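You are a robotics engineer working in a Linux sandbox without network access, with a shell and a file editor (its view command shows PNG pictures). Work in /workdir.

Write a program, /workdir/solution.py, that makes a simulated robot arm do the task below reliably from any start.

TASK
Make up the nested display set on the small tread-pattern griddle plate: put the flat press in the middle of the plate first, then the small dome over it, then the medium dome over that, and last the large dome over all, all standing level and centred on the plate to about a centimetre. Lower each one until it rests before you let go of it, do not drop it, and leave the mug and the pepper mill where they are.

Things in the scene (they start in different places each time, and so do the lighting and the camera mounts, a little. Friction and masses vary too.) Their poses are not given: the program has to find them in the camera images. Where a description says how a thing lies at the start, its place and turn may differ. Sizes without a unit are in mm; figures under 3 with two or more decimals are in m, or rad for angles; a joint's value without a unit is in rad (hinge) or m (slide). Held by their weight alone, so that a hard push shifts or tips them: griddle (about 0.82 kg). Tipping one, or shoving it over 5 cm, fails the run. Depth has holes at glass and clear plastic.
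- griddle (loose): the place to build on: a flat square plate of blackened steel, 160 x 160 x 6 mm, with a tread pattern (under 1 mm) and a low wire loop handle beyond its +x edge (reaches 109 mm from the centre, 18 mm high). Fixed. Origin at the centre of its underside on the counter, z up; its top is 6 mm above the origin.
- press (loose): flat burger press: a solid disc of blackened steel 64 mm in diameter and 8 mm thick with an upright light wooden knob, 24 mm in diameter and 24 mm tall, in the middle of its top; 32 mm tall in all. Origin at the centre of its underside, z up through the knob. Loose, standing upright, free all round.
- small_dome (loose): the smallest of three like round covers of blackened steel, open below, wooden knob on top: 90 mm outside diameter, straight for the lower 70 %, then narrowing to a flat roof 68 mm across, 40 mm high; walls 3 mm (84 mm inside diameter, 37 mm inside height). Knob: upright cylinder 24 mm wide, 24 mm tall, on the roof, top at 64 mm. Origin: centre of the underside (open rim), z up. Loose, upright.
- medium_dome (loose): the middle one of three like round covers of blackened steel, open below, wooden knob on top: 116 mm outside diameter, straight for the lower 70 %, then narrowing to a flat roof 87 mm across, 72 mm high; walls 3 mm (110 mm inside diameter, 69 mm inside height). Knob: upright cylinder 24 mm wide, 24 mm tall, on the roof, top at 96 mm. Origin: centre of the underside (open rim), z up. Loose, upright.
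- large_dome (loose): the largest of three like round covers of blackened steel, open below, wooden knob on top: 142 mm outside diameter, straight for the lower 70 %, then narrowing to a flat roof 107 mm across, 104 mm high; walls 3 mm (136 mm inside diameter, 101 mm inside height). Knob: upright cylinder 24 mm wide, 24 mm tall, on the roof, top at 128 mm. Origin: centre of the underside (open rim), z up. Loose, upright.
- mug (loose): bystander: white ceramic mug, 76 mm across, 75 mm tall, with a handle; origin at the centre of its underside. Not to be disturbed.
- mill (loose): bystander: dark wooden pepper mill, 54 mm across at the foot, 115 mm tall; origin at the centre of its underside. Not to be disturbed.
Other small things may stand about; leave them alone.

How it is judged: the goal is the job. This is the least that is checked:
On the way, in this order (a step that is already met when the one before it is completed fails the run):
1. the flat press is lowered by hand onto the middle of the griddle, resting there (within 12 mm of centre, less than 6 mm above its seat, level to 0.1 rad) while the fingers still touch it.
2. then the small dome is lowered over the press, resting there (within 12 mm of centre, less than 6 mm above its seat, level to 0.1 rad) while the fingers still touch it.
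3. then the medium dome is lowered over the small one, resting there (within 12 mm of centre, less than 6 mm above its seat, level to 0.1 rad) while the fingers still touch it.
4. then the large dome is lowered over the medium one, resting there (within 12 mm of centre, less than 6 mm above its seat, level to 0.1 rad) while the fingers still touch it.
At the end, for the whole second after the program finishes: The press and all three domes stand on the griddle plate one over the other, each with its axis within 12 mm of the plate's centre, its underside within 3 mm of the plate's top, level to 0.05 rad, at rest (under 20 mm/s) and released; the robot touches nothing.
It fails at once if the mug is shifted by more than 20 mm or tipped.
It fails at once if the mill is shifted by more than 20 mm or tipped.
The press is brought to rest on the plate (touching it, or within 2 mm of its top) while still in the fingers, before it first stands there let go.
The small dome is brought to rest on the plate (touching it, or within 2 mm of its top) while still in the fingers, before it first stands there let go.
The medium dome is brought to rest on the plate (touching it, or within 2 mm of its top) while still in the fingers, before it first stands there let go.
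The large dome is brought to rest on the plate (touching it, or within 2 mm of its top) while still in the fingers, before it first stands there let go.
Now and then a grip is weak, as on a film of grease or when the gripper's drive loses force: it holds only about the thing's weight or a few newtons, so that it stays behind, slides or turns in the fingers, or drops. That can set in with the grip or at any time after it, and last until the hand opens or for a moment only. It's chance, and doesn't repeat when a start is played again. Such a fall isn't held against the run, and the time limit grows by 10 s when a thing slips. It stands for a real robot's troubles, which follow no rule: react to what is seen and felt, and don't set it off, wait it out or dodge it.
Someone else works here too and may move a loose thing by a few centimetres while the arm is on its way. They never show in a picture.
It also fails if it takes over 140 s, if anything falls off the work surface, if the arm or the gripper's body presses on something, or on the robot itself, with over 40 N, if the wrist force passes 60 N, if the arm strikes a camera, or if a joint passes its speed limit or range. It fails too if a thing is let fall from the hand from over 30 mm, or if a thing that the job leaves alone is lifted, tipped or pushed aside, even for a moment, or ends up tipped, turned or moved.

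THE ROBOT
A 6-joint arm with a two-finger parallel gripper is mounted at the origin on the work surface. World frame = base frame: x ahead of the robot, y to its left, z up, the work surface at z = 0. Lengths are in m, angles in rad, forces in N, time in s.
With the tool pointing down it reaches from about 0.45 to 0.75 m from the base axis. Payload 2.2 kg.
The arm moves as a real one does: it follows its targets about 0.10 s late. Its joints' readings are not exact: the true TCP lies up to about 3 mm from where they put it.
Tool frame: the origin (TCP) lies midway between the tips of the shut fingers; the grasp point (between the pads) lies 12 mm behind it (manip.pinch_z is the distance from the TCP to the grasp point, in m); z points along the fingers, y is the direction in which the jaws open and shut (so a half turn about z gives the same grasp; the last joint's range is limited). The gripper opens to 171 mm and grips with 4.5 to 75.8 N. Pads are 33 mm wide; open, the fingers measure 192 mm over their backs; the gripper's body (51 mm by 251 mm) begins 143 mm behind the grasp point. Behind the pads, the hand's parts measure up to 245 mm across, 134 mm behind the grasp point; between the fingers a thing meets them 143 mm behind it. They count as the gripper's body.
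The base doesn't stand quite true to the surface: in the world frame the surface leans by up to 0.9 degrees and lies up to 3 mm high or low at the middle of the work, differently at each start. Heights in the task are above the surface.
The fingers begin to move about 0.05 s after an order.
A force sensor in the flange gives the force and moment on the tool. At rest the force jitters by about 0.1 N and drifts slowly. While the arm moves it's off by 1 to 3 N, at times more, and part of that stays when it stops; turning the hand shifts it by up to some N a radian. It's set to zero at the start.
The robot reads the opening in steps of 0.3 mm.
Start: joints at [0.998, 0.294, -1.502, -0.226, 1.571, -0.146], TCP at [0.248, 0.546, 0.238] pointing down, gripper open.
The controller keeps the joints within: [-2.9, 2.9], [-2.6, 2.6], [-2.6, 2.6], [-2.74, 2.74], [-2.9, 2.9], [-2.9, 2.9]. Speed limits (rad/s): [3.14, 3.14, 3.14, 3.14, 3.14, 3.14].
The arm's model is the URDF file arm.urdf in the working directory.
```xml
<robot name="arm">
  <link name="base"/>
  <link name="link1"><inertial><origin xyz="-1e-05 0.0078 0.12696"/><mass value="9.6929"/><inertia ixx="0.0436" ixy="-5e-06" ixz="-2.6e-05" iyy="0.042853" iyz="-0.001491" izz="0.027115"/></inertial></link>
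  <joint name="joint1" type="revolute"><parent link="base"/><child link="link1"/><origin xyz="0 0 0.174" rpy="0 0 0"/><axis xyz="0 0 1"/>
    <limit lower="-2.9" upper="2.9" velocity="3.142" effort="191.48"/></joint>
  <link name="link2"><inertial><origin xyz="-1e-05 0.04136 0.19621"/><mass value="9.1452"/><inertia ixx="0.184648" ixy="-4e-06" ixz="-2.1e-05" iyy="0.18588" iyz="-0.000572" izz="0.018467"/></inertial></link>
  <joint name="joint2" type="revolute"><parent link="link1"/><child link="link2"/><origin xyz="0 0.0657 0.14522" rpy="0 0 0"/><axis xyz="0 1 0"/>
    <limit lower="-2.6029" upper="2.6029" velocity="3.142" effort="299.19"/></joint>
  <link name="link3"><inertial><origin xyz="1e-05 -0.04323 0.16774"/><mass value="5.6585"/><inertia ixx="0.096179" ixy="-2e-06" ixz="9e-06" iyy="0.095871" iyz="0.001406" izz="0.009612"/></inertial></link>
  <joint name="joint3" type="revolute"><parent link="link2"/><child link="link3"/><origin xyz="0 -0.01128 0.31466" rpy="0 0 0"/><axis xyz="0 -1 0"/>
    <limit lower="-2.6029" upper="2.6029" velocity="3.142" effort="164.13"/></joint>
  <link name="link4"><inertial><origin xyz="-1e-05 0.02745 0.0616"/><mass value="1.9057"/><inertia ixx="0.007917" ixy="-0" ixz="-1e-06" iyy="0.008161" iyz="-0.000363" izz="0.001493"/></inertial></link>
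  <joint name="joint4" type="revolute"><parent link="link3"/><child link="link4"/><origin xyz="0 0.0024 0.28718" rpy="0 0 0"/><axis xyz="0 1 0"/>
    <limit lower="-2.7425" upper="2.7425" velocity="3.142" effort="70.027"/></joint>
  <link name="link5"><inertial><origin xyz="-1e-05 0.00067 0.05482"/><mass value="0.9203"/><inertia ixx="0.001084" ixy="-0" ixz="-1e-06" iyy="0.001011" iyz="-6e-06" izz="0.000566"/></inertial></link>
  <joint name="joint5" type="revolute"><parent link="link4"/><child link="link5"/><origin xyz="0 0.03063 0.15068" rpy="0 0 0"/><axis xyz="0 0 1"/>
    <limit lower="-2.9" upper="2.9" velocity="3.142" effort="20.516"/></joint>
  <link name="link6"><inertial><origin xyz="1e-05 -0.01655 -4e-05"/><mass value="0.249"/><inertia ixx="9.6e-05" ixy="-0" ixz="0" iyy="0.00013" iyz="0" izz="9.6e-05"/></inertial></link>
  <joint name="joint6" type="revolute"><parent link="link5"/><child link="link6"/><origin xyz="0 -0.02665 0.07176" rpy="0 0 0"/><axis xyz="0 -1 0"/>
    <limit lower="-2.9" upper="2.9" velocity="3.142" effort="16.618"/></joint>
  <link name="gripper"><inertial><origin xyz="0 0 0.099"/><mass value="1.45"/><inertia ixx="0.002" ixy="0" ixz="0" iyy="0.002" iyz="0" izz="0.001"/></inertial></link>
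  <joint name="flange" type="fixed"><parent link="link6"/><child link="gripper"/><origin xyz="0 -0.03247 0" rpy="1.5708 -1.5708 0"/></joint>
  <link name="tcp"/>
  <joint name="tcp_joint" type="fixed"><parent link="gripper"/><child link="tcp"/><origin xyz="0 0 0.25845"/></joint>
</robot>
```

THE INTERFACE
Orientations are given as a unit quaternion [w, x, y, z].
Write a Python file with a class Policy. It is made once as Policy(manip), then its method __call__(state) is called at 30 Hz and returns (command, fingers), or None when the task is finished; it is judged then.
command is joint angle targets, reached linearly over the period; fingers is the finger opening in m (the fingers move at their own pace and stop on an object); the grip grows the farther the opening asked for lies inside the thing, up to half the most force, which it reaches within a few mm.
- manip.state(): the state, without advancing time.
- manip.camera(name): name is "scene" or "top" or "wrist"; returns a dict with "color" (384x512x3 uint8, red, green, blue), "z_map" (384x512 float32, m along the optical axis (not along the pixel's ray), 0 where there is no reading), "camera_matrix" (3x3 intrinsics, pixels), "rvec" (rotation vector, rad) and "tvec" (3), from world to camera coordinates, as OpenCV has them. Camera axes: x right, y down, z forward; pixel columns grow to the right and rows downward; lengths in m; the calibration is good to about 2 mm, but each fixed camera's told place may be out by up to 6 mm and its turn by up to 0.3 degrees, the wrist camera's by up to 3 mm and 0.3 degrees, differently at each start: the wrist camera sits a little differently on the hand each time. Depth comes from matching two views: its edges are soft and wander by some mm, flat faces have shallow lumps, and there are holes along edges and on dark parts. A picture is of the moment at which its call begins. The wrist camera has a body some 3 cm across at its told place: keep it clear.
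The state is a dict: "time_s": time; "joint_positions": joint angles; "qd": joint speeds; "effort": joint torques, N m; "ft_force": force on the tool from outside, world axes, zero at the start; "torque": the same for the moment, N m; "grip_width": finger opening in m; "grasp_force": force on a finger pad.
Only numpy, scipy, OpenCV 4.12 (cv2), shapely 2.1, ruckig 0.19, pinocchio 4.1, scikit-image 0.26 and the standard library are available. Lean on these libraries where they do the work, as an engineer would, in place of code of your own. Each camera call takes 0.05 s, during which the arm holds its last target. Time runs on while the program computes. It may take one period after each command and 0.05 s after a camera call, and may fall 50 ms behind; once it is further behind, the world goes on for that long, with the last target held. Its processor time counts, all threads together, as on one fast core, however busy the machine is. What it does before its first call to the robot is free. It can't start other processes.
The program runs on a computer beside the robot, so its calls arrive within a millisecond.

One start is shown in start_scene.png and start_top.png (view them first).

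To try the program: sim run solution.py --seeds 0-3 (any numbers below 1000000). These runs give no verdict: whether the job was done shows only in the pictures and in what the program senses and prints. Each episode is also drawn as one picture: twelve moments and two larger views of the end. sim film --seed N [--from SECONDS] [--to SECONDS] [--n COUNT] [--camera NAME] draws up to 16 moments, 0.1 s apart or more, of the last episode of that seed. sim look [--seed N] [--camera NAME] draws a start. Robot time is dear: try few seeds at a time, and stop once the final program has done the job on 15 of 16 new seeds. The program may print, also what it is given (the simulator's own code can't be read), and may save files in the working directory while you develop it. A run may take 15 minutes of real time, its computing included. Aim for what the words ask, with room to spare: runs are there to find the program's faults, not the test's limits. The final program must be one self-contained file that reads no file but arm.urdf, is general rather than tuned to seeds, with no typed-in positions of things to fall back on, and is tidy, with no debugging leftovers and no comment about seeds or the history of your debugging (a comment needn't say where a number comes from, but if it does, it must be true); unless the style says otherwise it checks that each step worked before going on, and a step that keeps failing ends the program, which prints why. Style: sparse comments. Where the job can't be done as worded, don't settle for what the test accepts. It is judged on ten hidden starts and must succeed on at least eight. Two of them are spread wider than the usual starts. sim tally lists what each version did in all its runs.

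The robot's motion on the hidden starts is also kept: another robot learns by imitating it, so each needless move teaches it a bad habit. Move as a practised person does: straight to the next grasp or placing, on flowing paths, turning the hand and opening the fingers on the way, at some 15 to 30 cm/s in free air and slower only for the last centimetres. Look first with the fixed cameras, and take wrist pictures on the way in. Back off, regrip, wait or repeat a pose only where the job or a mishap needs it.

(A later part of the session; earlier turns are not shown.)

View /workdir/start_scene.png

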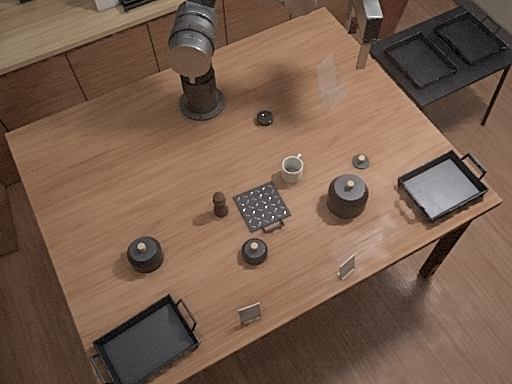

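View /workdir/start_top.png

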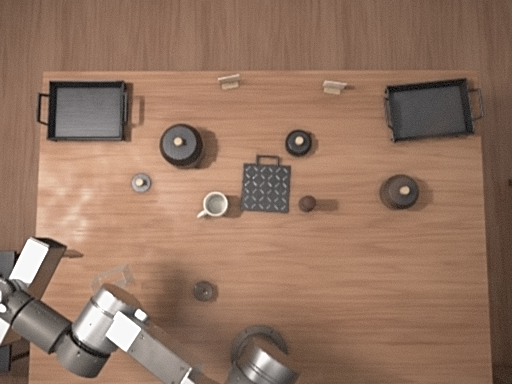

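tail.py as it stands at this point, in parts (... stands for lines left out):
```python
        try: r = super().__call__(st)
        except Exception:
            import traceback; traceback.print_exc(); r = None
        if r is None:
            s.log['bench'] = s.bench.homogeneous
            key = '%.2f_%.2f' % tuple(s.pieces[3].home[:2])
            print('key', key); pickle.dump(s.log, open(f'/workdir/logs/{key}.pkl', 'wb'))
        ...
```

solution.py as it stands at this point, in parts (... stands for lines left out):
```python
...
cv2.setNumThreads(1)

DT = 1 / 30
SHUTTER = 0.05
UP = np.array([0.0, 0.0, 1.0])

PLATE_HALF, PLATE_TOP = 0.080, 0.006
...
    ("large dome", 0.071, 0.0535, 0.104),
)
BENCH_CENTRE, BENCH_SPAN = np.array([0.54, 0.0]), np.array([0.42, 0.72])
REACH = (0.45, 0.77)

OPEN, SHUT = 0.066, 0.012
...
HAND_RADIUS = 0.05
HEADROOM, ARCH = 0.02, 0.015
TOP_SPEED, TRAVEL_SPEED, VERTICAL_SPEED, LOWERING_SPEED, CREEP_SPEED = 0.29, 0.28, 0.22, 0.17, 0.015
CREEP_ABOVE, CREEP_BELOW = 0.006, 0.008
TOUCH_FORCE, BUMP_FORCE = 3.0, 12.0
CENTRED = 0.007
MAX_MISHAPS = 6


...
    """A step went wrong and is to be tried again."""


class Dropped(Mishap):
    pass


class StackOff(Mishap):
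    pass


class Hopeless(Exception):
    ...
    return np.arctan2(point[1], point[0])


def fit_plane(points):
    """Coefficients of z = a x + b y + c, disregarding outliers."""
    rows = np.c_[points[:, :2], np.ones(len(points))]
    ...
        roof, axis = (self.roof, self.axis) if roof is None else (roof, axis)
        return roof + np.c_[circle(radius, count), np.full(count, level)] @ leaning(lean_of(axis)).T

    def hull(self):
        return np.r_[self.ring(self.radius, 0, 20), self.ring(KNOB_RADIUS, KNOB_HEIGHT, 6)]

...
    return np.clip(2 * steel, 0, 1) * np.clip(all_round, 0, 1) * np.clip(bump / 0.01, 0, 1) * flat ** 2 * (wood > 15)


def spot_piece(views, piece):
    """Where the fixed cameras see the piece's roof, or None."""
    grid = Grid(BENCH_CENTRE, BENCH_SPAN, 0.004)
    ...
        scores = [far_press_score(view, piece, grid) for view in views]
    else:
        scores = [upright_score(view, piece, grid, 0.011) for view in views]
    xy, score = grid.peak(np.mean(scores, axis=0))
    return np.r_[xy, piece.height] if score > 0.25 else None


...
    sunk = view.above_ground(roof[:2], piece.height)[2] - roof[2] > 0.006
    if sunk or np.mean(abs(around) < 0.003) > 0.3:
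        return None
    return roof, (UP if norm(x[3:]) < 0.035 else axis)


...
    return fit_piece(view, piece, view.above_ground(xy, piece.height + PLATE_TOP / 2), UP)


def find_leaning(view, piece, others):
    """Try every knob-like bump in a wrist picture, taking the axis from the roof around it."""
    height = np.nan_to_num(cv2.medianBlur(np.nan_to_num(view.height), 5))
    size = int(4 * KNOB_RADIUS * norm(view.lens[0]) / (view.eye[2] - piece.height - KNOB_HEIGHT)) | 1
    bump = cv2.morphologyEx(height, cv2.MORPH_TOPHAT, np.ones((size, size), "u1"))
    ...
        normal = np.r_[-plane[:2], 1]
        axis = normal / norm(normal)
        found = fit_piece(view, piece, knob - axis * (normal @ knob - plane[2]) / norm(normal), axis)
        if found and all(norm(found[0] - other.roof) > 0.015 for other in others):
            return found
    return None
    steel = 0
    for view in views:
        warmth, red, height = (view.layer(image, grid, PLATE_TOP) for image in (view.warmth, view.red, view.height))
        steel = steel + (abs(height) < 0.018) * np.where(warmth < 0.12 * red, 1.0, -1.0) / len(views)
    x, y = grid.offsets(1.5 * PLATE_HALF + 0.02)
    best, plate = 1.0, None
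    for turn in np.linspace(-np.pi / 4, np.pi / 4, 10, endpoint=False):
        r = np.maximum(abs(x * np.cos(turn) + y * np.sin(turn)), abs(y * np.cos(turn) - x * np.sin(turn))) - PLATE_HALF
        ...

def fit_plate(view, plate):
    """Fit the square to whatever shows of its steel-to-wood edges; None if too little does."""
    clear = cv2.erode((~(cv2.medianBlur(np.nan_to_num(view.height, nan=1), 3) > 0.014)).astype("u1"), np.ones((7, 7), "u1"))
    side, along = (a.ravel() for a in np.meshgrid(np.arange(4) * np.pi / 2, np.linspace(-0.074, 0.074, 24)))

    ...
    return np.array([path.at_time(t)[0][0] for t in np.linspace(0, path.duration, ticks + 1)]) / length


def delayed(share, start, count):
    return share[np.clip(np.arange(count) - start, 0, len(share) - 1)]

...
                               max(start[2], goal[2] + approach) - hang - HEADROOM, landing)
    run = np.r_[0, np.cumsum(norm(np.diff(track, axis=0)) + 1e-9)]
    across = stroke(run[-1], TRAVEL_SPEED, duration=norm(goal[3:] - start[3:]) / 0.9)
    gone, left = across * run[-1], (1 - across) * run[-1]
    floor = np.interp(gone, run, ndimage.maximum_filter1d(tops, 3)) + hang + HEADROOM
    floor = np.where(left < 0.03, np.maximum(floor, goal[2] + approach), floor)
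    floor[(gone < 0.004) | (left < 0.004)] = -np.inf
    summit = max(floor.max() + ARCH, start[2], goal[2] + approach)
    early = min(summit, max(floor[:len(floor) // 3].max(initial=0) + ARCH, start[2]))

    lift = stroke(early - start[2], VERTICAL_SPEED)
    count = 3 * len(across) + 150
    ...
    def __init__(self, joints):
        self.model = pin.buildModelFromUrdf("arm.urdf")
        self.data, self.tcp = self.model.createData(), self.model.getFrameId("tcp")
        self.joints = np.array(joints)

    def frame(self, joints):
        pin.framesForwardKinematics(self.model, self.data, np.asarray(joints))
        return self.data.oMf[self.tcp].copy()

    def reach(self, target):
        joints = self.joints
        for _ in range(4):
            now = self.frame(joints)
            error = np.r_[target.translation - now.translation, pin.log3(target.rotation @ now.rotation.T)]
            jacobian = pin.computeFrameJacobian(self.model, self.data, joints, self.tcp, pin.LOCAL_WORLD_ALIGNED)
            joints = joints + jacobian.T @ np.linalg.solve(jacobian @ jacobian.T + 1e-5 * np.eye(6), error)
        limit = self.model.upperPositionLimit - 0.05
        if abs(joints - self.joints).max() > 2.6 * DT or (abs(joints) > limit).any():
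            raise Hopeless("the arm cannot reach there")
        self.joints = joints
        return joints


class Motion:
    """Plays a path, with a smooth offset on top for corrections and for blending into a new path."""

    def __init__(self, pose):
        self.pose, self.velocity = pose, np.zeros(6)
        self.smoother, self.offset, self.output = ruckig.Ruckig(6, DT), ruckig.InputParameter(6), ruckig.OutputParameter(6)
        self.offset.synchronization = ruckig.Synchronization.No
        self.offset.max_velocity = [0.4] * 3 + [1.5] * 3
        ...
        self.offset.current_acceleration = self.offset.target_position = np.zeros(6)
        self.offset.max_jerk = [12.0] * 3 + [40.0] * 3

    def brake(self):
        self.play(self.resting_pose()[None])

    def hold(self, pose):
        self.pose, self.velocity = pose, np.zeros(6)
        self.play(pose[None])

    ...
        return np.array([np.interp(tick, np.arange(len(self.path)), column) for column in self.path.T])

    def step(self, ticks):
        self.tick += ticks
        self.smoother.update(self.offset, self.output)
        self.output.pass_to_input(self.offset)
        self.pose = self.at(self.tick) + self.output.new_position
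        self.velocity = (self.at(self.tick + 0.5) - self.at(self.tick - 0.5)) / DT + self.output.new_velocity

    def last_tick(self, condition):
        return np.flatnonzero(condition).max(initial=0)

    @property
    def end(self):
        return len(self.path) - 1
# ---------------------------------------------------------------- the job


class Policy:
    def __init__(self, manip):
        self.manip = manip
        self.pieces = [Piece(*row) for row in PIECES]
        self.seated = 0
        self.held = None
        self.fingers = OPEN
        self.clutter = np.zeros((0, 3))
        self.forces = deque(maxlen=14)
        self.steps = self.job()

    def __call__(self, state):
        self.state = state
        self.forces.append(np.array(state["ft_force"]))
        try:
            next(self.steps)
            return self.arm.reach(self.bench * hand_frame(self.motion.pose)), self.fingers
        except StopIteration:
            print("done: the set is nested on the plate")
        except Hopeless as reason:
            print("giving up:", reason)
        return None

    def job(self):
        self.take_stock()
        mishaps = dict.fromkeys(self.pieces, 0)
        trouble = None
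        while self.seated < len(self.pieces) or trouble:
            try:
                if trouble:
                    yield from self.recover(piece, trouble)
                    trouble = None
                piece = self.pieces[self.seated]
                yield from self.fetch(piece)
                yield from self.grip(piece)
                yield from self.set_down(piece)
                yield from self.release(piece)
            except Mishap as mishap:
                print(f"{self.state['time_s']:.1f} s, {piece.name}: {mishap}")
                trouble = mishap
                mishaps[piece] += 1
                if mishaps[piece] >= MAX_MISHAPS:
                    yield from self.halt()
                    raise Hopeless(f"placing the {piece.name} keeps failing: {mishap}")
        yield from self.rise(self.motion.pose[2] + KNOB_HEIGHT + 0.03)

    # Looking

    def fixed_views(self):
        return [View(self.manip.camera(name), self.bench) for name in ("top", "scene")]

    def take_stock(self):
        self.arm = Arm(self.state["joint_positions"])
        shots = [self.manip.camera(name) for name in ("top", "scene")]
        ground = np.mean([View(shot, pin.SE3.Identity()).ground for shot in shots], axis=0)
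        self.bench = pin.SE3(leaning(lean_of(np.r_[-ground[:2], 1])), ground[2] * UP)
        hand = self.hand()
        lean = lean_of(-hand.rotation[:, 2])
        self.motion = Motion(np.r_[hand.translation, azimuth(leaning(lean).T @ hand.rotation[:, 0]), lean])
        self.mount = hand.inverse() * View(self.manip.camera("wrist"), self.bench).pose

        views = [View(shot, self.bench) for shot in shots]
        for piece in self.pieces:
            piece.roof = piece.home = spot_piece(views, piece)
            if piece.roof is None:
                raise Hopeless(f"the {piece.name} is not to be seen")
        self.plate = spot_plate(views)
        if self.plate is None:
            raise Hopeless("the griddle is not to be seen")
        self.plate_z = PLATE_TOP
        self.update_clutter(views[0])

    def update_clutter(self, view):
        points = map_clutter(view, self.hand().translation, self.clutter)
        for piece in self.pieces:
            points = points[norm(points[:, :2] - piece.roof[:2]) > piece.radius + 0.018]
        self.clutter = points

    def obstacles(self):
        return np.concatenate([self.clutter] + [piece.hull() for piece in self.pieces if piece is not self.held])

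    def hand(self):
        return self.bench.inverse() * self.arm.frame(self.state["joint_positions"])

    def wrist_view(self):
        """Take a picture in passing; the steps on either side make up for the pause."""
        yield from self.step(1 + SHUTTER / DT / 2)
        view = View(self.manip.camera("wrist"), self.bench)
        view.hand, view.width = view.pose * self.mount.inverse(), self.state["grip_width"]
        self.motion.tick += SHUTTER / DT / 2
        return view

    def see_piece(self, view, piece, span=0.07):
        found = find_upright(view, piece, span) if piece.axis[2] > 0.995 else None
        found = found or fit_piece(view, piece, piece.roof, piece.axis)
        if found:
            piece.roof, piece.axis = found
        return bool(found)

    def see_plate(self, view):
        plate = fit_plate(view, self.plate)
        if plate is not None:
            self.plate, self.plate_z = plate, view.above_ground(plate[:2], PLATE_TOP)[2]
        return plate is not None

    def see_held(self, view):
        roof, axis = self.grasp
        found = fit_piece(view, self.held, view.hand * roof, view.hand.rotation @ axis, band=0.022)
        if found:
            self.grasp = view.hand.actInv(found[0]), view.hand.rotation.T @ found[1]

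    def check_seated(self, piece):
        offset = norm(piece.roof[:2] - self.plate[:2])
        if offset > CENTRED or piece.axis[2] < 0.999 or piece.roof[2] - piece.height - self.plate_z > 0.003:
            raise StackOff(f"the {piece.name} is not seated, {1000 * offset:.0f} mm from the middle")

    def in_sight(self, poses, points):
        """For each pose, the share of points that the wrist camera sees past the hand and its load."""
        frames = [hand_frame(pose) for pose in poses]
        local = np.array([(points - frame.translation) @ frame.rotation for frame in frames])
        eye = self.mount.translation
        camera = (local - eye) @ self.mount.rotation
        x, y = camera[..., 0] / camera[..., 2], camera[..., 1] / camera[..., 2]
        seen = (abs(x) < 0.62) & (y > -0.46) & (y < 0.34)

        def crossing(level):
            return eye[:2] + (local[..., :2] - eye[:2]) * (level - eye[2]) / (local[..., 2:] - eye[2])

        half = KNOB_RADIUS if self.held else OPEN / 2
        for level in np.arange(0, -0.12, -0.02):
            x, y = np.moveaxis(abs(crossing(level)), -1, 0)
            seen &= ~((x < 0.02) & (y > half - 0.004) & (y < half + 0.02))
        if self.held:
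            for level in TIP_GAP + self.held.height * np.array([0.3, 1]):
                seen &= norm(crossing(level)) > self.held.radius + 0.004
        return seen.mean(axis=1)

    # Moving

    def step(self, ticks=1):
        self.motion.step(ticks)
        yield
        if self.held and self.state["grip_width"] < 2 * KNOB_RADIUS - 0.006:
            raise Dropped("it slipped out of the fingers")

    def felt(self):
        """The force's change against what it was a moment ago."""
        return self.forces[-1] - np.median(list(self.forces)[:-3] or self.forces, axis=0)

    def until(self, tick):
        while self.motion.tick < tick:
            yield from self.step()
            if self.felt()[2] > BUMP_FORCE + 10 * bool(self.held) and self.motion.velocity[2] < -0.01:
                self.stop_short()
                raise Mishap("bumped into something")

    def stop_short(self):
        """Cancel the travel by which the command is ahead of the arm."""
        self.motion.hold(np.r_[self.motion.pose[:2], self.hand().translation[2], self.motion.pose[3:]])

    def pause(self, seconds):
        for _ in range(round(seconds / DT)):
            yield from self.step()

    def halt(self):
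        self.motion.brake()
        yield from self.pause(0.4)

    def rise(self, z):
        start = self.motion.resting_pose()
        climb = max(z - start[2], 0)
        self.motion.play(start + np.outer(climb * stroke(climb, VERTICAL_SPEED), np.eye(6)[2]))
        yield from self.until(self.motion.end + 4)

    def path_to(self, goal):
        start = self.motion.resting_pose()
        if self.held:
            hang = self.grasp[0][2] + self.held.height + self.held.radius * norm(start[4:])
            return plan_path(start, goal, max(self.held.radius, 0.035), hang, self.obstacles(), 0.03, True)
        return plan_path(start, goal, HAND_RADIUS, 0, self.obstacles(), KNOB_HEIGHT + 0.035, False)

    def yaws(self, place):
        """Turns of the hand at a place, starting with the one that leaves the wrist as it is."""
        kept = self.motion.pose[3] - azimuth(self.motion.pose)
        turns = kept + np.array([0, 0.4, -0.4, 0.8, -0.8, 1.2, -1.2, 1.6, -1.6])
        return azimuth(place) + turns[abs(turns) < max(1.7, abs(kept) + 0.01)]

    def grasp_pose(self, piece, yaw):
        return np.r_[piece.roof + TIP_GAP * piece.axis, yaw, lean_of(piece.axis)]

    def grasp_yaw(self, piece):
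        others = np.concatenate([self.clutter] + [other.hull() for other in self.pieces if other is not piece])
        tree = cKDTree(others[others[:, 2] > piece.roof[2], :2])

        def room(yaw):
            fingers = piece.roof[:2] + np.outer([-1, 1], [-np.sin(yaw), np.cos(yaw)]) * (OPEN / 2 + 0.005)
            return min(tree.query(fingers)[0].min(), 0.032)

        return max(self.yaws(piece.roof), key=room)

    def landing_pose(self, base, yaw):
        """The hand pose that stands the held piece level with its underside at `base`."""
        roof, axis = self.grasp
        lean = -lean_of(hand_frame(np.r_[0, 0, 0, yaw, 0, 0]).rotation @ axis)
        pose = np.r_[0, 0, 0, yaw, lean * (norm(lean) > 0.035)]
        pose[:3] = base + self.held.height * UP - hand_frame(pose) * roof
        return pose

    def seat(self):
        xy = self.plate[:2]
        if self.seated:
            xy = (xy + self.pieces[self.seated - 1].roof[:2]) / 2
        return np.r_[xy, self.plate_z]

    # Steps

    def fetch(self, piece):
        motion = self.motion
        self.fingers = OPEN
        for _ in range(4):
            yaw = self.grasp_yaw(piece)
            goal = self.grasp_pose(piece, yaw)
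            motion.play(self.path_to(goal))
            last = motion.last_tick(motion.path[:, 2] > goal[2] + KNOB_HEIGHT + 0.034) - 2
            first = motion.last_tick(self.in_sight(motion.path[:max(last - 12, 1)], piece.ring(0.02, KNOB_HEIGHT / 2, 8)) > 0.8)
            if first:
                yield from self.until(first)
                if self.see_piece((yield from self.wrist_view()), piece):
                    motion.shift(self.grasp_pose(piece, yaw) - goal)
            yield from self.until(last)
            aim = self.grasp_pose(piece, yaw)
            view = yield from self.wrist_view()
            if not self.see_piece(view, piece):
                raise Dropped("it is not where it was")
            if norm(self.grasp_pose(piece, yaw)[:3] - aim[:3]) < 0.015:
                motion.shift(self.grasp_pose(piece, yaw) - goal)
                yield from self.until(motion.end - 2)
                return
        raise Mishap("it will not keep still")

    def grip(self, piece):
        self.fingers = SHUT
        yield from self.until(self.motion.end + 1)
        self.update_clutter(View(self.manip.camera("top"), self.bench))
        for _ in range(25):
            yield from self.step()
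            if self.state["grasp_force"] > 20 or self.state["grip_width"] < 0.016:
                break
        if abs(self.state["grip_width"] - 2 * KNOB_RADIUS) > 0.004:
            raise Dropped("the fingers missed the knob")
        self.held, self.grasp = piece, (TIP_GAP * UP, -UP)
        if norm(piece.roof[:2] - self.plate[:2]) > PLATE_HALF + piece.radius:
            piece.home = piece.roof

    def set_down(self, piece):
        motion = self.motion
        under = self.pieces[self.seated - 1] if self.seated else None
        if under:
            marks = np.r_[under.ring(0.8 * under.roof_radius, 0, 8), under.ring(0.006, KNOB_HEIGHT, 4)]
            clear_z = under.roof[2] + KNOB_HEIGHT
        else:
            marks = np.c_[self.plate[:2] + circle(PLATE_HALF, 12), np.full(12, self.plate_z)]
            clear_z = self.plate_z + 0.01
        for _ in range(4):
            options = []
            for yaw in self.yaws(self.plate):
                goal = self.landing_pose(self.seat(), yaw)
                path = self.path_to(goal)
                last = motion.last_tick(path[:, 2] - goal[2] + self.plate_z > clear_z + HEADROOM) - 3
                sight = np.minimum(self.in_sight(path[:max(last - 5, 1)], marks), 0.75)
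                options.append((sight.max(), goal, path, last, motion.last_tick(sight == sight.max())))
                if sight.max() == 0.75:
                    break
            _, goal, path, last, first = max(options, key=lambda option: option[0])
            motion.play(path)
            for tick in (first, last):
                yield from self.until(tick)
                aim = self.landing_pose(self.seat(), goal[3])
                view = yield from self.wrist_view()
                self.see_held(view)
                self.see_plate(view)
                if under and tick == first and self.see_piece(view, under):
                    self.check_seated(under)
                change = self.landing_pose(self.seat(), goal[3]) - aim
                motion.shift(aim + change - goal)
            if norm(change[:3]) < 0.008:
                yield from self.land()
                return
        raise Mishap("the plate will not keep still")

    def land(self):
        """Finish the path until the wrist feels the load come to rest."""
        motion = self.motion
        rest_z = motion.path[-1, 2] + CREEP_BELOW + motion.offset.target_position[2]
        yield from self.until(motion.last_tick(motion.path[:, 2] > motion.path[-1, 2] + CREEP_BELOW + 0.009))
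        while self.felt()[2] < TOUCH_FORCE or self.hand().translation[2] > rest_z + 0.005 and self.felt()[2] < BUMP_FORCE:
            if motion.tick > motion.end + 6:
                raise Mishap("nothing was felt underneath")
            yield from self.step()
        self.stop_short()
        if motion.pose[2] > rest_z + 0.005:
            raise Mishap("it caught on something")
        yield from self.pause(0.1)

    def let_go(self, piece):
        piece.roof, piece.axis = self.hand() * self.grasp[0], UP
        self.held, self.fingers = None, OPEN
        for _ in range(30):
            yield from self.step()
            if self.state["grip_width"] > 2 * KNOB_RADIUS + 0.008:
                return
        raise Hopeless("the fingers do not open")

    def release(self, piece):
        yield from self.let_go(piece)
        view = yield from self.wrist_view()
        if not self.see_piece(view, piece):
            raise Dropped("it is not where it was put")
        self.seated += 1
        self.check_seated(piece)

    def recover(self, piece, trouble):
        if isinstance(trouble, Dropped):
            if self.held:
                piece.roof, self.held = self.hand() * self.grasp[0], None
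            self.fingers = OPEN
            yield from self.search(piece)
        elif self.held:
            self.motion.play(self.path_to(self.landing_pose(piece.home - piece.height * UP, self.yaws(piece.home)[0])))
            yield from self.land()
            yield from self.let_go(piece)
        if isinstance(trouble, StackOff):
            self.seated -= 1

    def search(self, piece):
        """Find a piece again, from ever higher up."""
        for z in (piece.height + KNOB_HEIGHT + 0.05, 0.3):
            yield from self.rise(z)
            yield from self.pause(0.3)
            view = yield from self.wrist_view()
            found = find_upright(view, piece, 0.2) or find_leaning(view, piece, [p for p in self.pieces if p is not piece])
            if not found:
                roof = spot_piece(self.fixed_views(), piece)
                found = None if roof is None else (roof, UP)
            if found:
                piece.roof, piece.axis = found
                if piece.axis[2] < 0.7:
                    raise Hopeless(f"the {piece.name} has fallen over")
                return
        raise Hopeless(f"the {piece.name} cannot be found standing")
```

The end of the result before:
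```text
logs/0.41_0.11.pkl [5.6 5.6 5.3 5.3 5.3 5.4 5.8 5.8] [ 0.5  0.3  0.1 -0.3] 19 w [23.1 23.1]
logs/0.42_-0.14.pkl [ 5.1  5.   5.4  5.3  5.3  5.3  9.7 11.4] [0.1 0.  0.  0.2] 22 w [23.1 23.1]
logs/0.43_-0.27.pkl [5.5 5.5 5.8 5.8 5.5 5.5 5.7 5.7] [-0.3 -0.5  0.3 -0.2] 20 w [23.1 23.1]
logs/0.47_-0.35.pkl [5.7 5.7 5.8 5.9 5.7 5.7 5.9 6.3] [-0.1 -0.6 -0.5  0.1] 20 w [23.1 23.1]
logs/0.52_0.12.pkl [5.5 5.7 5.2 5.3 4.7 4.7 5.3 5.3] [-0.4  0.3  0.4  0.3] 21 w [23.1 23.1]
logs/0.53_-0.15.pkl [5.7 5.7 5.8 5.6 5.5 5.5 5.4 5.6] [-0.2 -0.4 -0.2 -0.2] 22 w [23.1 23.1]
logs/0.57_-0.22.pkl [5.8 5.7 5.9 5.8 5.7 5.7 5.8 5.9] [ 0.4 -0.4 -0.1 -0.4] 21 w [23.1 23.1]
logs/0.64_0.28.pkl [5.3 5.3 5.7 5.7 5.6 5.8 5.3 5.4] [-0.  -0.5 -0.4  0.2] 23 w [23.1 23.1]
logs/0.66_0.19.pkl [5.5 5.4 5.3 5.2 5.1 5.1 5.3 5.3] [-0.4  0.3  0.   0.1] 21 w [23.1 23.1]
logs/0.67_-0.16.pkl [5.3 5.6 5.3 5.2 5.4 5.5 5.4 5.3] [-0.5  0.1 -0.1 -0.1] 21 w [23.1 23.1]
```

```bash
cd /workdir; python - <<'E'
exec(open('ed.py').read())
# fixed cameras: average only over views that can see the place
R('''    xy, score = grid.peak(np.mean(scores, axis=0))
    return np.r_[xy, piece.height] if score > 0.3 else None''' .replace('0.3 else','0.25 else'),
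'''    xy, score = grid.peak(np.sum(scores, axis=0) / witnesses(views, grid, piece.height, piece.radius))
    return np.r_[xy, piece.height] if score > 0.35 else None''')
R('''def spot_piece(''','''def witnesses(views, grid, level, radius):
    """How many of the views have each place in sight; at least 1."""
    hidden = [view.layer(view.height, grid, level) > level + 2 * KNOB_HEIGHT for view in views]
    return np.maximum(len(views) - grid.ring_mean(np.sum(hidden, axis=0), 0, radius), 1)


def spot_piece(''')
R("np.where(warmth < 0.12 * red, 1.0, -1.0) / len(views)\n","np.where(warmth < 0.12 * red, 1.0, -1.0)\n    steel = steel / witnesses(views, grid, PLATE_TOP, 0.01)\n")
R("best, plate = 1.0, None","best, plate = 0.8, None")
R("    height = np.nan_to_num(cv2.medianBlur(np.nan_to_num(view.height), 5))","    height = cv2.medianBlur(np.nan_to_num(view.height), 5)")
R("cv2.erode((~(cv2.medianBlur(np.nan_to_num(view.height, nan=1), 3) > 0.014)).astype(\"u1\"), np.ones((7, 7), \"u1\"))","cv2.erode((cv2.medianBlur(np.nan_to_num(view.height, nan=1), 3) < 0.014).astype(\"u1\"), np.ones((7, 7), \"u1\"))")
R("REACH = (0.45, 0.77)","REACH = (0.45, 0.74)\nJOINT_SPEED = 1.8")
R("CREEP_ABOVE, CREEP_BELOW = 0.006, 0.008\nTOUCH_FORCE, BUMP_FORCE = 3.0, 12.0","CREEP_ABOVE, CREEP_BELOW = 0.006, 0.008\nTOUCH_FORCE, BUMP_FORCE, GRIP_FORCE = 3.0, 15.0, 20.0")
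R('''class Dropped(Mishap):
    pass


class StackOff(Mishap):
    pass
''','''class Lost(Mishap):
    """The piece has to be found again."""


class StackOff(Mishap):
    """The piece placed last has to be placed again."""
''')
R("    gone, left = across * run[-1], (1 - across) * run[-1]\n    floor = np.interp(gone, run,","    gone, left = np.array([across, 1 - across]) * (run[-1] + 0.1 * norm(goal[4:] - start[4:]))\n    floor = np.interp(across * run[-1], run,")
R('''    summit = max(floor.max() + ARCH, start[2], goal[2] + approach)
    early = min(summit, max(floor[:len(floor) // 3].max(initial=0) + ARCH, start[2]))
''','''    early, summit = (start[2] if z <= start[2] else z + ARCH
                     for z in (floor[:len(floor) // 3].max(initial=0), max(floor.max(), goal[2] + approach)))
''')
a=s.index("    def reach(self, target):");b=s.index("class Motion:")
R(s[a:b],'''    def reach(self, target):
        """Move the joint targets to this frame, keeping the elbow bent; returns the joint speed that takes."""
        joints = self.joints
        for _ in range(4):
            now = self.frame(joints)
            error = np.r_[target.translation - now.translation, pin.log3(target.rotation @ now.rotation.T)]
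            jacobian = pin.computeFrameJacobian(self.model, self.data, joints, self.tcp, pin.LOCAL_WORLD_ALIGNED)
            joints = joints + jacobian.T @ np.linalg.solve(jacobian @ jacobian.T + 1e-4 * np.eye(6), error)
            joints = np.clip(joints, self.lower, self.upper)
        if norm(error[:3]) > 0.02:
            raise Hopeless("the arm cannot reach there")
        speed = abs(joints - self.joints).max() / DT
        self.joints = self.joints + (joints - self.joints) / max(1, speed / (1.4 * JOINT_SPEED))
        return speed


''')
R("        self.joints = np.array(joints)\n","        self.joints = np.array(joints)\n        self.lower, self.upper = self.model.lowerPositionLimit + 0.04, self.model.upperPositionLimit - 0.04\n        self.upper[2] = -0.2\n")
R("        self.pose, self.velocity = pose, np.zeros(6)\n        self.smoother","        self.pose, self.velocity, self.pace = pose, np.zeros(6), 1.0\n        self.smoother")
R("        self.tick += ticks\n","        self.tick += ticks * self.pace\n")
R("(self.at(self.tick + 0.5) - self.at(self.tick - 0.5)) / DT + self","(self.at(self.tick + 0.5) - self.at(self.tick - 0.5)) * self.pace / DT + self")
R('''    def last_tick(self, condition):
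        return np.flatnonzero(condition).max(initial=0)

''','''    def govern(self, joint_speed):
        self.pace = np.clip(self.pace * min(1.1, JOINT_SPEED / (joint_speed + 1e-6)), 0.2, 1)

''')
R("def delayed(","def last_tick(condition):\n    return np.flatnonzero(condition).max(initial=0)\n\n\ndef delayed(")
a=s.index("class Policy:")
s=s[:a]+'''class Policy:
    def __init__(self, manip):
        self.manip = manip
        self.pieces = [Piece(*row) for row in PIECES]
        self.seated = 0
        self.held = None
        self.grasp = None  # the held piece's roof centre and axis in the tool frame
        self.stack_in_doubt = False
        self.fingers = OPEN
        self.clutter = np.zeros((0, 3))
        self.forces = deque(maxlen=14)
        self.steps = self.job()

    def __call__(self, state):
        self.state = state
        self.forces.append(np.array(state["ft_force"]))
        try:
            next(self.steps)
            self.motion.govern(self.arm.reach(self.bench * hand_frame(self.motion.pose)))
            return self.arm.joints, self.fingers
        except StopIteration:
            print("done: the set is nested on the plate")
        except Hopeless as reason:
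            print("giving up:", reason)
        return None

    def job(self):
        self.take_stock()
        mishaps = dict.fromkeys(self.pieces, 0)
        piece = trouble = None
        while self.seated < len(self.pieces) or trouble:
            try:
                if trouble:
                    yield from self.recover(piece, trouble)
                    trouble = None
                piece = self.pieces[self.seated]
                if not self.held:
                    yield from self.fetch(piece)
                    yield from self.grip(piece)
                yield from self.set_down(piece)
                yield from self.release(piece)
            except Mishap as mishap:
                print(f"{self.state['time_s']:.1f} s, {piece.name}: {mishap}")
                trouble = mishap
                mishaps[piece] += 1
                if mishaps[piece] >= MAX_MISHAPS:
                    raise Hopeless(f"placing the {piece.name} keeps failing: {mishap}")
        yield from self.rise(self.motion.pose[2] + KNOB_HEIGHT + 0.02)

    # Looking

    def take_stock(self):
        self.arm = Arm(self.state["joint_positions"])
        shots = [self.manip.camera(name) for name in FIXED_CAMERAS]
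        ground = np.mean([View(shot, pin.SE3.Identity()).ground for shot in shots], axis=0)
        self.bench = pin.SE3(leaning(lean_of(np.r_[-ground[:2], 1])), ground[2] * UP)
        wrist = View(self.manip.camera("wrist"), self.bench)
        self.state = self.manip.state()
        hand = self.hand()
        self.mount = hand.inverse() * wrist.pose
        lean = lean_of(-hand.rotation[:, 2])
        self.motion = Motion(np.r_[hand.translation, azimuth(leaning(lean).T @ hand.rotation[:, 0]), lean])

        views = [View(shot, self.bench) for shot in shots]
        for piece in self.pieces:
            piece.roof = piece.home = spot_piece(views, piece)
            if piece.roof is None:
                raise Hopeless(f"the {piece.name} is not to be seen")
        self.plate, self.plate_z = spot_plate(views), PLATE_TOP
        if self.plate is None:
            raise Hopeless("the griddle is not to be seen")
        self.update_clutter(views[0])

    def update_clutter(self, view):
        points = map_clutter(view, self.hand().translation, self.clutter)
        for piece in self.pieces:
            points = points[norm(points[:, :2] - piece.roof[:2]) > piece.radius + 0.02]
        self.clutter = points

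    def obstacles(self, besides):
        return np.concatenate([self.clutter] + [piece.hull() for piece in self.pieces if piece is not besides])

    def hand(self):
        return self.bench.inverse() * self.arm.frame(self.state["joint_positions"])

    def wrist_view(self):
        """Take a picture in passing; longer steps on either side smooth over the pause."""
        yield from self.step(1 + SHUTTER_LEAD)
        view = View(self.manip.camera("wrist"), self.bench)
        view.hand, view.width = view.pose * self.mount.inverse(), self.state["grip_width"]
        self.motion.tick += SHUTTER_LEAD
        return view

    def see_piece(self, view, piece):
        found = find_upright(view, piece, 0.07) if piece.axis[2] > 0.995 else None
        found = found or fit_piece(view, piece, piece.roof, piece.axis)
        if found:
            piece.roof, piece.axis = found
        return bool(found)

    def see_held(self, view):
        roof, axis = self.grasp
        found = fit_piece(view, self.held, view.hand * roof, view.hand.rotation @ axis, band=0.022)
        if found:
            self.grasp = view.hand.actInv(found[0]), view.hand.rotation.T @ found[1]

    def see_plate(self, view):
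        plate = fit_plate(view, self.plate)
        if plate is None:
            return False
        z = view.above_ground(plate[:2], PLATE_TOP)[2]
        change = np.r_[(plate - self.plate)[:2], z - self.plate_z]
        for piece in self.pieces[:self.seated]:
            piece.roof = piece.roof + change
            self.stack_in_doubt |= norm(change) > 0.012
        self.plate, self.plate_z = plate, z
        return True

    def see_stack(self, view, top, plate_seen):
        before = top.roof
        if not self.see_piece(view, top):
            found = self.stack_in_doubt and find_leaning(view, top, self.pieces)
            if not found:
                return
            top.roof, top.axis = found
        change = top.roof - before
        if not plate_seen and norm(change) < CENTRED:
            self.plate, self.plate_z = self.plate + change * [1, 1, 0], self.plate_z + change[2]
        self.check_seated(top)
        self.stack_in_doubt = False

    def check_seated(self, piece):
        offset = norm(piece.roof[:2] - self.plate[:2])
        if offset > CENTRED or piece.axis[2] < 0.999 or piece.roof[2] - piece.height - self.plate_z > 0.003:
            raise StackOff(f"the {piece.name} is askew or off the middle ({1000 * offset:.0f} mm)")

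    def in_sight(self, poses, points):
        """For each pose, the share of points that the wrist camera sees past the hand and its load."""
        frames = [hand_frame(pose) for pose in poses]
        local = np.array([(points - frame.translation) @ frame.rotation for frame in frames])
        eye = self.mount.translation
        camera = (local - eye) @ self.mount.rotation
        x, y = camera[..., 0] / camera[..., 2], camera[..., 1] / camera[..., 2]
        seen = (abs(x) < 0.62) & (y > -0.46) & (y < 0.34)

        def crossing(level):
            return eye[:2] + (local[..., :2] - eye[:2]) * (level - eye[2]) / (local[..., 2:] - eye[2])

        half = KNOB_RADIUS if self.held else OPEN / 2
        for level in np.arange(0, -0.12, -0.02):
            x, y = np.moveaxis(abs(crossing(level)), -1, 0)
            seen &= ~((x < 0.02) & (y > half - 0.004) & (y < half + 0.02))
        if self.held:
            for level in TIP_GAP + self.held.height * np.array([0.3, 1]):
                seen &= norm(crossing(level)) > self.held.radius + 0.004
        return seen.mean(axis=1)

    # Moving

    def step(self, ticks=1):
        self.motion.step(ticks)
        yield
        if self.held and self.state["grip_width"] < 2 * KNOB_RADIUS - 0.005:
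            raise Lost("it slipped out of the fingers")

    def felt(self):
        """How much more the hand is pushed up than a moment ago."""
        return self.forces[-1][2] - np.median(list(self.forces)[:-3] or self.forces, axis=0)[2]

    def until(self, tick):
        while self.motion.tick < tick:
            yield from self.step()
            if self.felt() > BUMP_FORCE and self.motion.velocity[2] < -0.01:
                self.stop_short()
                raise Mishap("bumped into something")

    def stop_short(self):
        """Cancel the descent by which the command is ahead of the arm."""
        self.motion.hold(np.r_[self.motion.pose[:2], self.hand().translation[2], self.motion.pose[3:]])

    def pause(self, seconds):
        for _ in range(round(seconds / DT)):
            yield from self.step()

    def rise(self, z):
        start = self.motion.resting_pose()
        climb = max(z - start[2], 0)
        self.motion.play(start + np.outer(climb * stroke(climb, VERTICAL_SPEED), np.eye(6)[2]))
        yield from self.until(self.motion.end + 4)

    def carrying_path(self, goal, landing=True):
        start, piece = self.motion.resting_pose(), self.held
        lean = norm(lean_of(hand_frame(start).rotation @ self.grasp[1]))
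        radius = max(piece.radius, 0.035) + piece.height * lean
        hang = self.grasp[0][2] + piece.height + piece.radius * lean
        return plan_path(start, goal, radius, hang, self.obstacles(piece), 0.02 * landing, landing)

    def yaws(self, place):
        """Turns of the hand that keep its body clear at a place, starting with the wrist as it is."""
        kept = self.motion.pose[3] - azimuth(self.motion.pose)
        turns = kept + np.array([0, 0.4, -0.4, 0.8, -0.8, 1.2, -1.2, 1.6, -1.6])
        yaws = azimuth(place) + turns[abs(turns) < max(1.7, abs(kept) + 0.01)]
        tall = cKDTree(self.clutter[self.clutter[:, 2] > place[2] + 0.13, :2])
        clear = [yaw for yaw in yaws if tall.query(along_jaws(place, yaw, np.linspace(-0.12, 0.12, 7)))[0].min() > 0.045]
        return clear or yaws

    def grasp_yaw(self, piece):
        others = self.obstacles(piece)
        tree = cKDTree(others[others[:, 2] > piece.roof[2], :2])
        backs = np.array([-1, 1]) * (OPEN / 2 + 0.005)
        return max(self.yaws(piece.roof), key=lambda yaw: min(tree.query(along_jaws(piece.roof, yaw, backs))[0].min(), 0.032))

    def landing_pose(self, base, yaw):
        """The hand pose that stands the held piece level with its underside at `base`."""
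        roof, axis = self.grasp
        lean = -lean_of(hand_frame(np.r_[0, 0, 0, yaw, 0, 0]).rotation @ axis)
        pose = np.r_[0, 0, 0, yaw, lean * (norm(lean) > LEVEL)]
        pose[:3] = base + self.held.height * UP - hand_frame(pose) * roof
        return pose

    def seat(self):
        xy = self.plate[:2]
        if self.seated:
            xy = (xy + self.pieces[self.seated - 1].roof[:2]) / 2
        return np.r_[xy, self.plate_z]

    # Steps

    def fetch(self, piece):
        """Bring the open fingers down beside the knob, steering by two pictures on the way in."""
        motion = self.motion
        self.fingers = OPEN
        goal = piece.grasp_pose(self.grasp_yaw(piece))
        motion.play(plan_path(motion.resting_pose(), goal, HAND_RADIUS, 0, self.obstacles(None), KNOB_HEIGHT + 0.04, False))
        last = last_tick(motion.path[:, 2] > goal[2] + KNOB_HEIGHT + 0.039) - 2
        first = last_tick(self.in_sight(motion.path[:max(last - 8, 1)], piece.ring(0.02, KNOB_HEIGHT / 2, 8)) > 0.8)
        if first:
            yield from self.until(first)
            if self.see_piece((yield from self.wrist_view()), piece):
                motion.shift(piece.grasp_pose(goal[3]) - goal)
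        yield from self.until(last)
        before = piece.roof
        if not self.see_piece((yield from self.wrist_view()), piece):
            raise Lost("it is not where it was")
        yaw = self.grasp_yaw(piece)
        if norm(piece.roof - before) < 0.015 and norm(piece.roof[:2] - goal[:2]) < 0.02:
            motion.shift(piece.grasp_pose(goal[3]) - goal)
        else:
            motion.play(plan_path(motion.resting_pose(), piece.grasp_pose(yaw), HAND_RADIUS - 0.01, 0,
                                  self.obstacles(piece), KNOB_HEIGHT, False))
        yield from self.until(motion.end - 2)

    def grip(self, piece):
        self.fingers = SHUT
        yield from self.until(self.motion.end + 1)
        self.update_clutter(View(self.manip.camera("top"), self.bench))
        widths = deque(maxlen=4)
        while self.state["grasp_force"] < GRIP_FORCE and (len(widths) < 4 or widths[0] - widths[-1] > 0.0005):
            yield from self.step()
            widths.append(self.state["grip_width"])
        if abs(self.state["grip_width"] - 2 * KNOB_RADIUS) > 0.004:
            raise Lost("the fingers missed the knob")
        if self.state["grasp_force"] < GRIP_FORCE:
            raise Mishap("the grip is weak")
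        self.held, self.grasp = piece, (TIP_GAP * UP, -UP)
        if norm(piece.roof[:2] - self.plate[:2]) > PLATE_HALF + piece.radius and piece.axis[2] > 0.999:
            piece.home = piece.roof

    def plan_delivery(self, top):
        """A path to the seat, with the hand turned no more than it takes to see the seat on the way in."""
        if top:
            marks = np.r_[top.ring(0.8 * top.roof_radius, 0, 8), top.ring(0.006, KNOB_HEIGHT, 4)]
            brink = top.height + KNOB_HEIGHT + HEADROOM
        else:
            marks = np.c_[self.plate[:2] + circle(PLATE_HALF, 12), np.full(12, self.plate_z)]
            brink = 0.01 + HEADROOM
        options = []
        for yaw in self.yaws(self.seat() + self.held.height * UP):
            goal = self.landing_pose(self.seat(), yaw)
            path = self.carrying_path(goal)
            last = last_tick(path[:, 2] > goal[2] + brink) - 3
            sight = np.minimum(self.in_sight(path[:max(last - 5, 1)], marks), GOOD_SIGHT)
            options.append((sight.max(), goal, path, last_tick(sight == sight.max()), last))
            if sight.max() == GOOD_SIGHT:
                break
        return max(options, key=lambda option: option[0])

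    def set_down(self, piece):
        motion = self.motion
        top = self.pieces[self.seated - 1] if self.seated else None
        for _ in range(3):
            sight, goal, path, first, last = self.plan_delivery(top)
            if top and self.stack_in_doubt and sight < GOOD_SIGHT:
                yield from self.stand_aside(piece, top)
                continue
            motion.play(path)
            for tick in (first, last):
                yield from self.until(tick)
                aim = self.landing_pose(self.seat(), goal[3])
                view = yield from self.wrist_view()
                self.see_held(view)
                plate_seen = self.see_plate(view)
                if top and tick == first:
                    self.see_stack(view, top, plate_seen)
                change = self.landing_pose(self.seat(), goal[3]) - aim
                motion.shift(aim + change - goal)
            if norm(change[:2]) < 0.008 and not (top and self.stack_in_doubt):
                break
        else:
            raise Mishap("the place for it cannot be made out")
        late = last_tick(path[:, 2] > goal[2] + 0.04)
        if late > last + 10:
            yield from self.until(late)
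            self.see_held((yield from self.wrist_view()))
            motion.shift(self.landing_pose(self.seat(), goal[3]) - goal)
        yield from self.land(self.plate_z)

    def stand_aside(self, piece, top):
        """Carry the piece off to one side, so that the stack comes into view."""
        yaw = azimuth(self.plate)
        sides = along_jaws(self.plate, yaw, np.array([-1, 1]) * (piece.radius + top.radius + 0.06))
        base = np.r_[min(sides, key=lambda xy: cdist([xy], self.clutter[:, :2]).min(initial=1) * -1),
                     top.roof[2] + KNOB_HEIGHT + HEADROOM]
        others = self.obstacles(piece)
        base[2] = others[norm(others[:, :2] - base[:2]) < piece.radius + 0.02, 2].max(initial=base[2] - HEADROOM) + HEADROOM
        self.motion.play(self.carrying_path(self.landing_pose(base, yaw), landing=False))
        yield from self.until(self.motion.end)

    def land(self, base_z):
        """Finish the path until the load is felt to rest; where that is unclear, look."""
        motion = self.motion
        rest_z = motion.path[-1, 2] + CREEP_BELOW + motion.offset.target_position[2]
        yield from self.until(last_tick(motion.path[:, 2] > motion.path[-1, 2] + CREEP_BELOW + 0.009))
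        sure = False
        while not sure and self.felt() < BUMP_FORCE / 2 and motion.tick < motion.end + 4:
            yield from self.step()
            sure = self.felt() > TOUCH_FORCE and self.hand().translation[2] < rest_z + 0.001
        self.stop_short()
        yield from self.pause(0.1)
        if not sure:
            view = yield from self.wrist_view()
            self.see_held(view)
            if (view.hand * self.grasp[0])[2] - self.held.height - base_z > 0.0015:
                raise Mishap("it has not come to rest")

    def open_fingers(self):
        self.held, self.fingers = None, OPEN
        for _ in range(30):
            yield from self.step()
            if self.state["grip_width"] > 2 * KNOB_RADIUS + 0.008:
                return
        raise Hopeless("the fingers do not open")

    def let_go(self, piece):
        piece.roof, piece.axis = self.hand() * self.grasp[0], UP
        yield from self.open_fingers()

    def release(self, piece):
        yield from self.let_go(piece)
        if not self.see_piece((yield from self.wrist_view()), piece):
            raise Lost("it is not where it was put")
        self.seated += 1
        self.stack_in_doubt = False
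        self.check_seated(piece)

    def recover(self, piece, trouble):
        if isinstance(trouble, Lost):
            if self.held:
                piece.roof = self.hand() * self.grasp[0]
                self.stack_in_doubt |= norm(piece.roof[:2] - self.plate[:2]) < 2 * piece.radius + 0.08
            self.held, self.fingers = None, OPEN
            yield from self.search(piece)
        elif isinstance(trouble, StackOff):
            self.stack_in_doubt = True
            if self.held:
                base = piece.home - piece.height * UP
                self.motion.play(self.carrying_path(self.landing_pose(base, self.yaws(piece.home)[0])))
                yield from self.land(base[2])
                yield from self.let_go(piece)
            self.seated -= 1
        elif self.held:
            self.stack_in_doubt = True
        else:
            yield from self.open_fingers()

    def search(self, piece):
        """Find a piece again: from where the hand is, from higher up, then with the fixed cameras."""
        for z in (piece.height + KNOB_HEIGHT + 0.05, 0.26):
            yield from self.rise(z)
            yield from self.pause(0.3)
            view = yield from self.wrist_view()
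            found = find_upright(view, piece, 0.2) or find_leaning(view, piece, self.pieces)
            if found:
                piece.roof, piece.axis = found
                if piece.axis[2] < 0.7:
                    raise Hopeless(f"the {piece.name} has fallen over")
                return
        roof = spot_piece([View(self.manip.camera(name), self.bench) for name in FIXED_CAMERAS], piece)
        if roof is None:
            raise Hopeless(f"the {piece.name} cannot be found standing")
        piece.roof, piece.axis = roof, UP
'''
R("min(sides, key=lambda xy: cdist([xy], self.clutter[:, :2]).min(initial=1) * -1),\n                     top.roof[2] + KNOB_HEIGHT + HEADROOM]\n        others = self.obstacles(piece)\n        base[2] = others[norm(others[:, :2] - base[:2]) < piece.radius + 0.02, 2].max(initial=base[2] - HEADROOM) + HEADROOM\n","XX")
R("        base = np.r_[XX","""        others = self.obstacles(piece)
        tops = np.max((cdist(sides, others[:, :2]) < piece.radius + 0.02) * others[:, 2], axis=1)
        base = np.r_[sides[tops.argmin()], max(tops.min(), top.roof[2] + KNOB_HEIGHT) + HEADROOM]
""")
R("SHUTTER = 0.05\n","SHUTTER_LEAD = 0.5  # ticks\nFIXED_CAMERAS = (\"top\", \"scene\")\n")
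R("CENTRED = 0.007\n","CENTRED, LEVEL = 0.007, 0.035\nGOOD_SIGHT = 0.75\n")
R("norm(x[3:]) < 0.035","norm(x[3:]) < LEVEL")
R("def fit_plane(","def along_jaws(place, yaw, offsets):\n    return place[:2] + np.outer(offsets, [-np.sin(yaw), np.cos(yaw)])\n\n\ndef fit_plane(")
R("    def hull(self):","    def grasp_pose(self, yaw):\n        return np.r_[self.roof + TIP_GAP * self.axis, yaw, lean_of(self.axis)]\n\n    def hull(self):")
R("def find_leaning(view, piece, others):","def find_leaning(view, piece, pieces):")
R("for other in others):","for other in pieces if other is not piece):")
R('''    def brake(self):
        self.play(self.resting_pose()[None])

''','')
E
python t2.py >/dev/null && python - <<'E'
s=open('/workdir/tail.py').read()
s=s.replace("""        if r is None:
""","""        if r is not None and FAULT: r = s.inject(r, st)
        if r is None:
""")
s+='''    def inject(s, r, st):
        if not hasattr(s, 'todo'):
            s.todo = list(FAULT[int(abs(s.pieces[3].home[1]) * 1e3) % len(FAULT)] if isinstance(FAULT, list) else FAULT); s.n = 0
        if s.n > 0:
            s.n -= 1; return r[0], s.w
        if s.todo and s.held is s.pieces[s.todo[0][0]]:
            k, cond, s.w, n = s.todo[0]
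            p = s.hand().translation
            d = norm(p[:2] - s.plate[:2]); h = p[2] - s.held.height - .005; vz = s.motion.velocity[2]; gone = norm(p[:2] - s.held.roof[:2])
            if eval(cond):
                print('INJECT %.1f' % st['time_s'], s.held.name, cond, 'd %.3f h %.3f' % (d, h)); s.todo.pop(0); s.n = n
        return r
'''
open('/workdir/tail.py','w').write(s)
E
cat > go.sh <<'E'
(cat solution.py; echo; echo "FAULT = ${2:-None}"; cat tail.py) > dbg.py; sim run dbg.py --seeds $1
E
sh go.sh 2-2 "((0,'gone>.08',.026,8),(1,'h>.001',.026,12),(2,'gone>.1',.026,8),(3,'d<.003 and h<.07',.026,8))" & sleep 1; wait; sh go.sh 8-8 "((0,'d<.07',.026,8),(1,'d<.07',.026,8),(2,'d<.075',.026,8),(3,'d<.11',.026,8))"
```

```text
seed 2: ran (9.27 s, 0.18 s of it while the program computed)
  peaks (forces smoothed over 0.04 s; joint_speed as a share of its limit): {'wrist_N': 5.01, 'joint_speed': 0.33}; upsets: ['press was moved 19 mm at 2.2 s']
  printed:
    INJECT 4.5 press gone>.08 d 0.212 h 0.040
    5.0 s, press: it slipped out of the fingers
    giving up: the press cannot be found standing
    key 0.65_0.28
seed 2 drawn, picture: /workdir/pics/film_20_2.png
1 run
seed 8: stopped at 59.82 s: the program stopped with an error, or used up its computing time (59.82 s, 0.18 s of it while the program computed)
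  peaks (forces smoothed over 0.04 s; joint_speed as a share of its limit): {'wrist_N': 7.7, 'joint_speed': 0.36}; upsets: ['press was moved 16 mm at 3.8 s']
  printed:
    Traceback (most recent call last):
      File "/workdir/dbg.py", line 996, in __call__
        print('key', key); pickle.dump(s.log, open(f'/workdir/logs/{key}.pkl', 'wb'))
                           ~~~~~~~~~~~^^^^^^^^^^^^^^^^^^^^^^^^^^^^^^^^^^^^^^^^^^^^^^^
    OSError: [Errno 27] File too large
    INJECT 8.2 press d<.07 d 0.061 h 0.091
    8.7 s, press: it slipped out of the fingers
    INJECT 21.5 small dome d<.07 d 0.065 h 0.136
    21.9 s, small dome: it slipped out of the fingers
    INJECT 31.1 medium dome d<.075 d 0.068 h 0.108
    31.6 s, medium dome: it slipped out of the fingers
    36.6 s, medium dome: the small dome is askew or off the middle (9 mm)
    INJECT 57.3 large dome d<.11 d 0.100 h 0.139
    57.8 s, large dome: it slipped out of the fingers
    giving up: the large dome cannot be found standing
    key 0.42_-0.14
seed 8 drawn, picture: /workdir/pics/film_21_8.png
1 run
```

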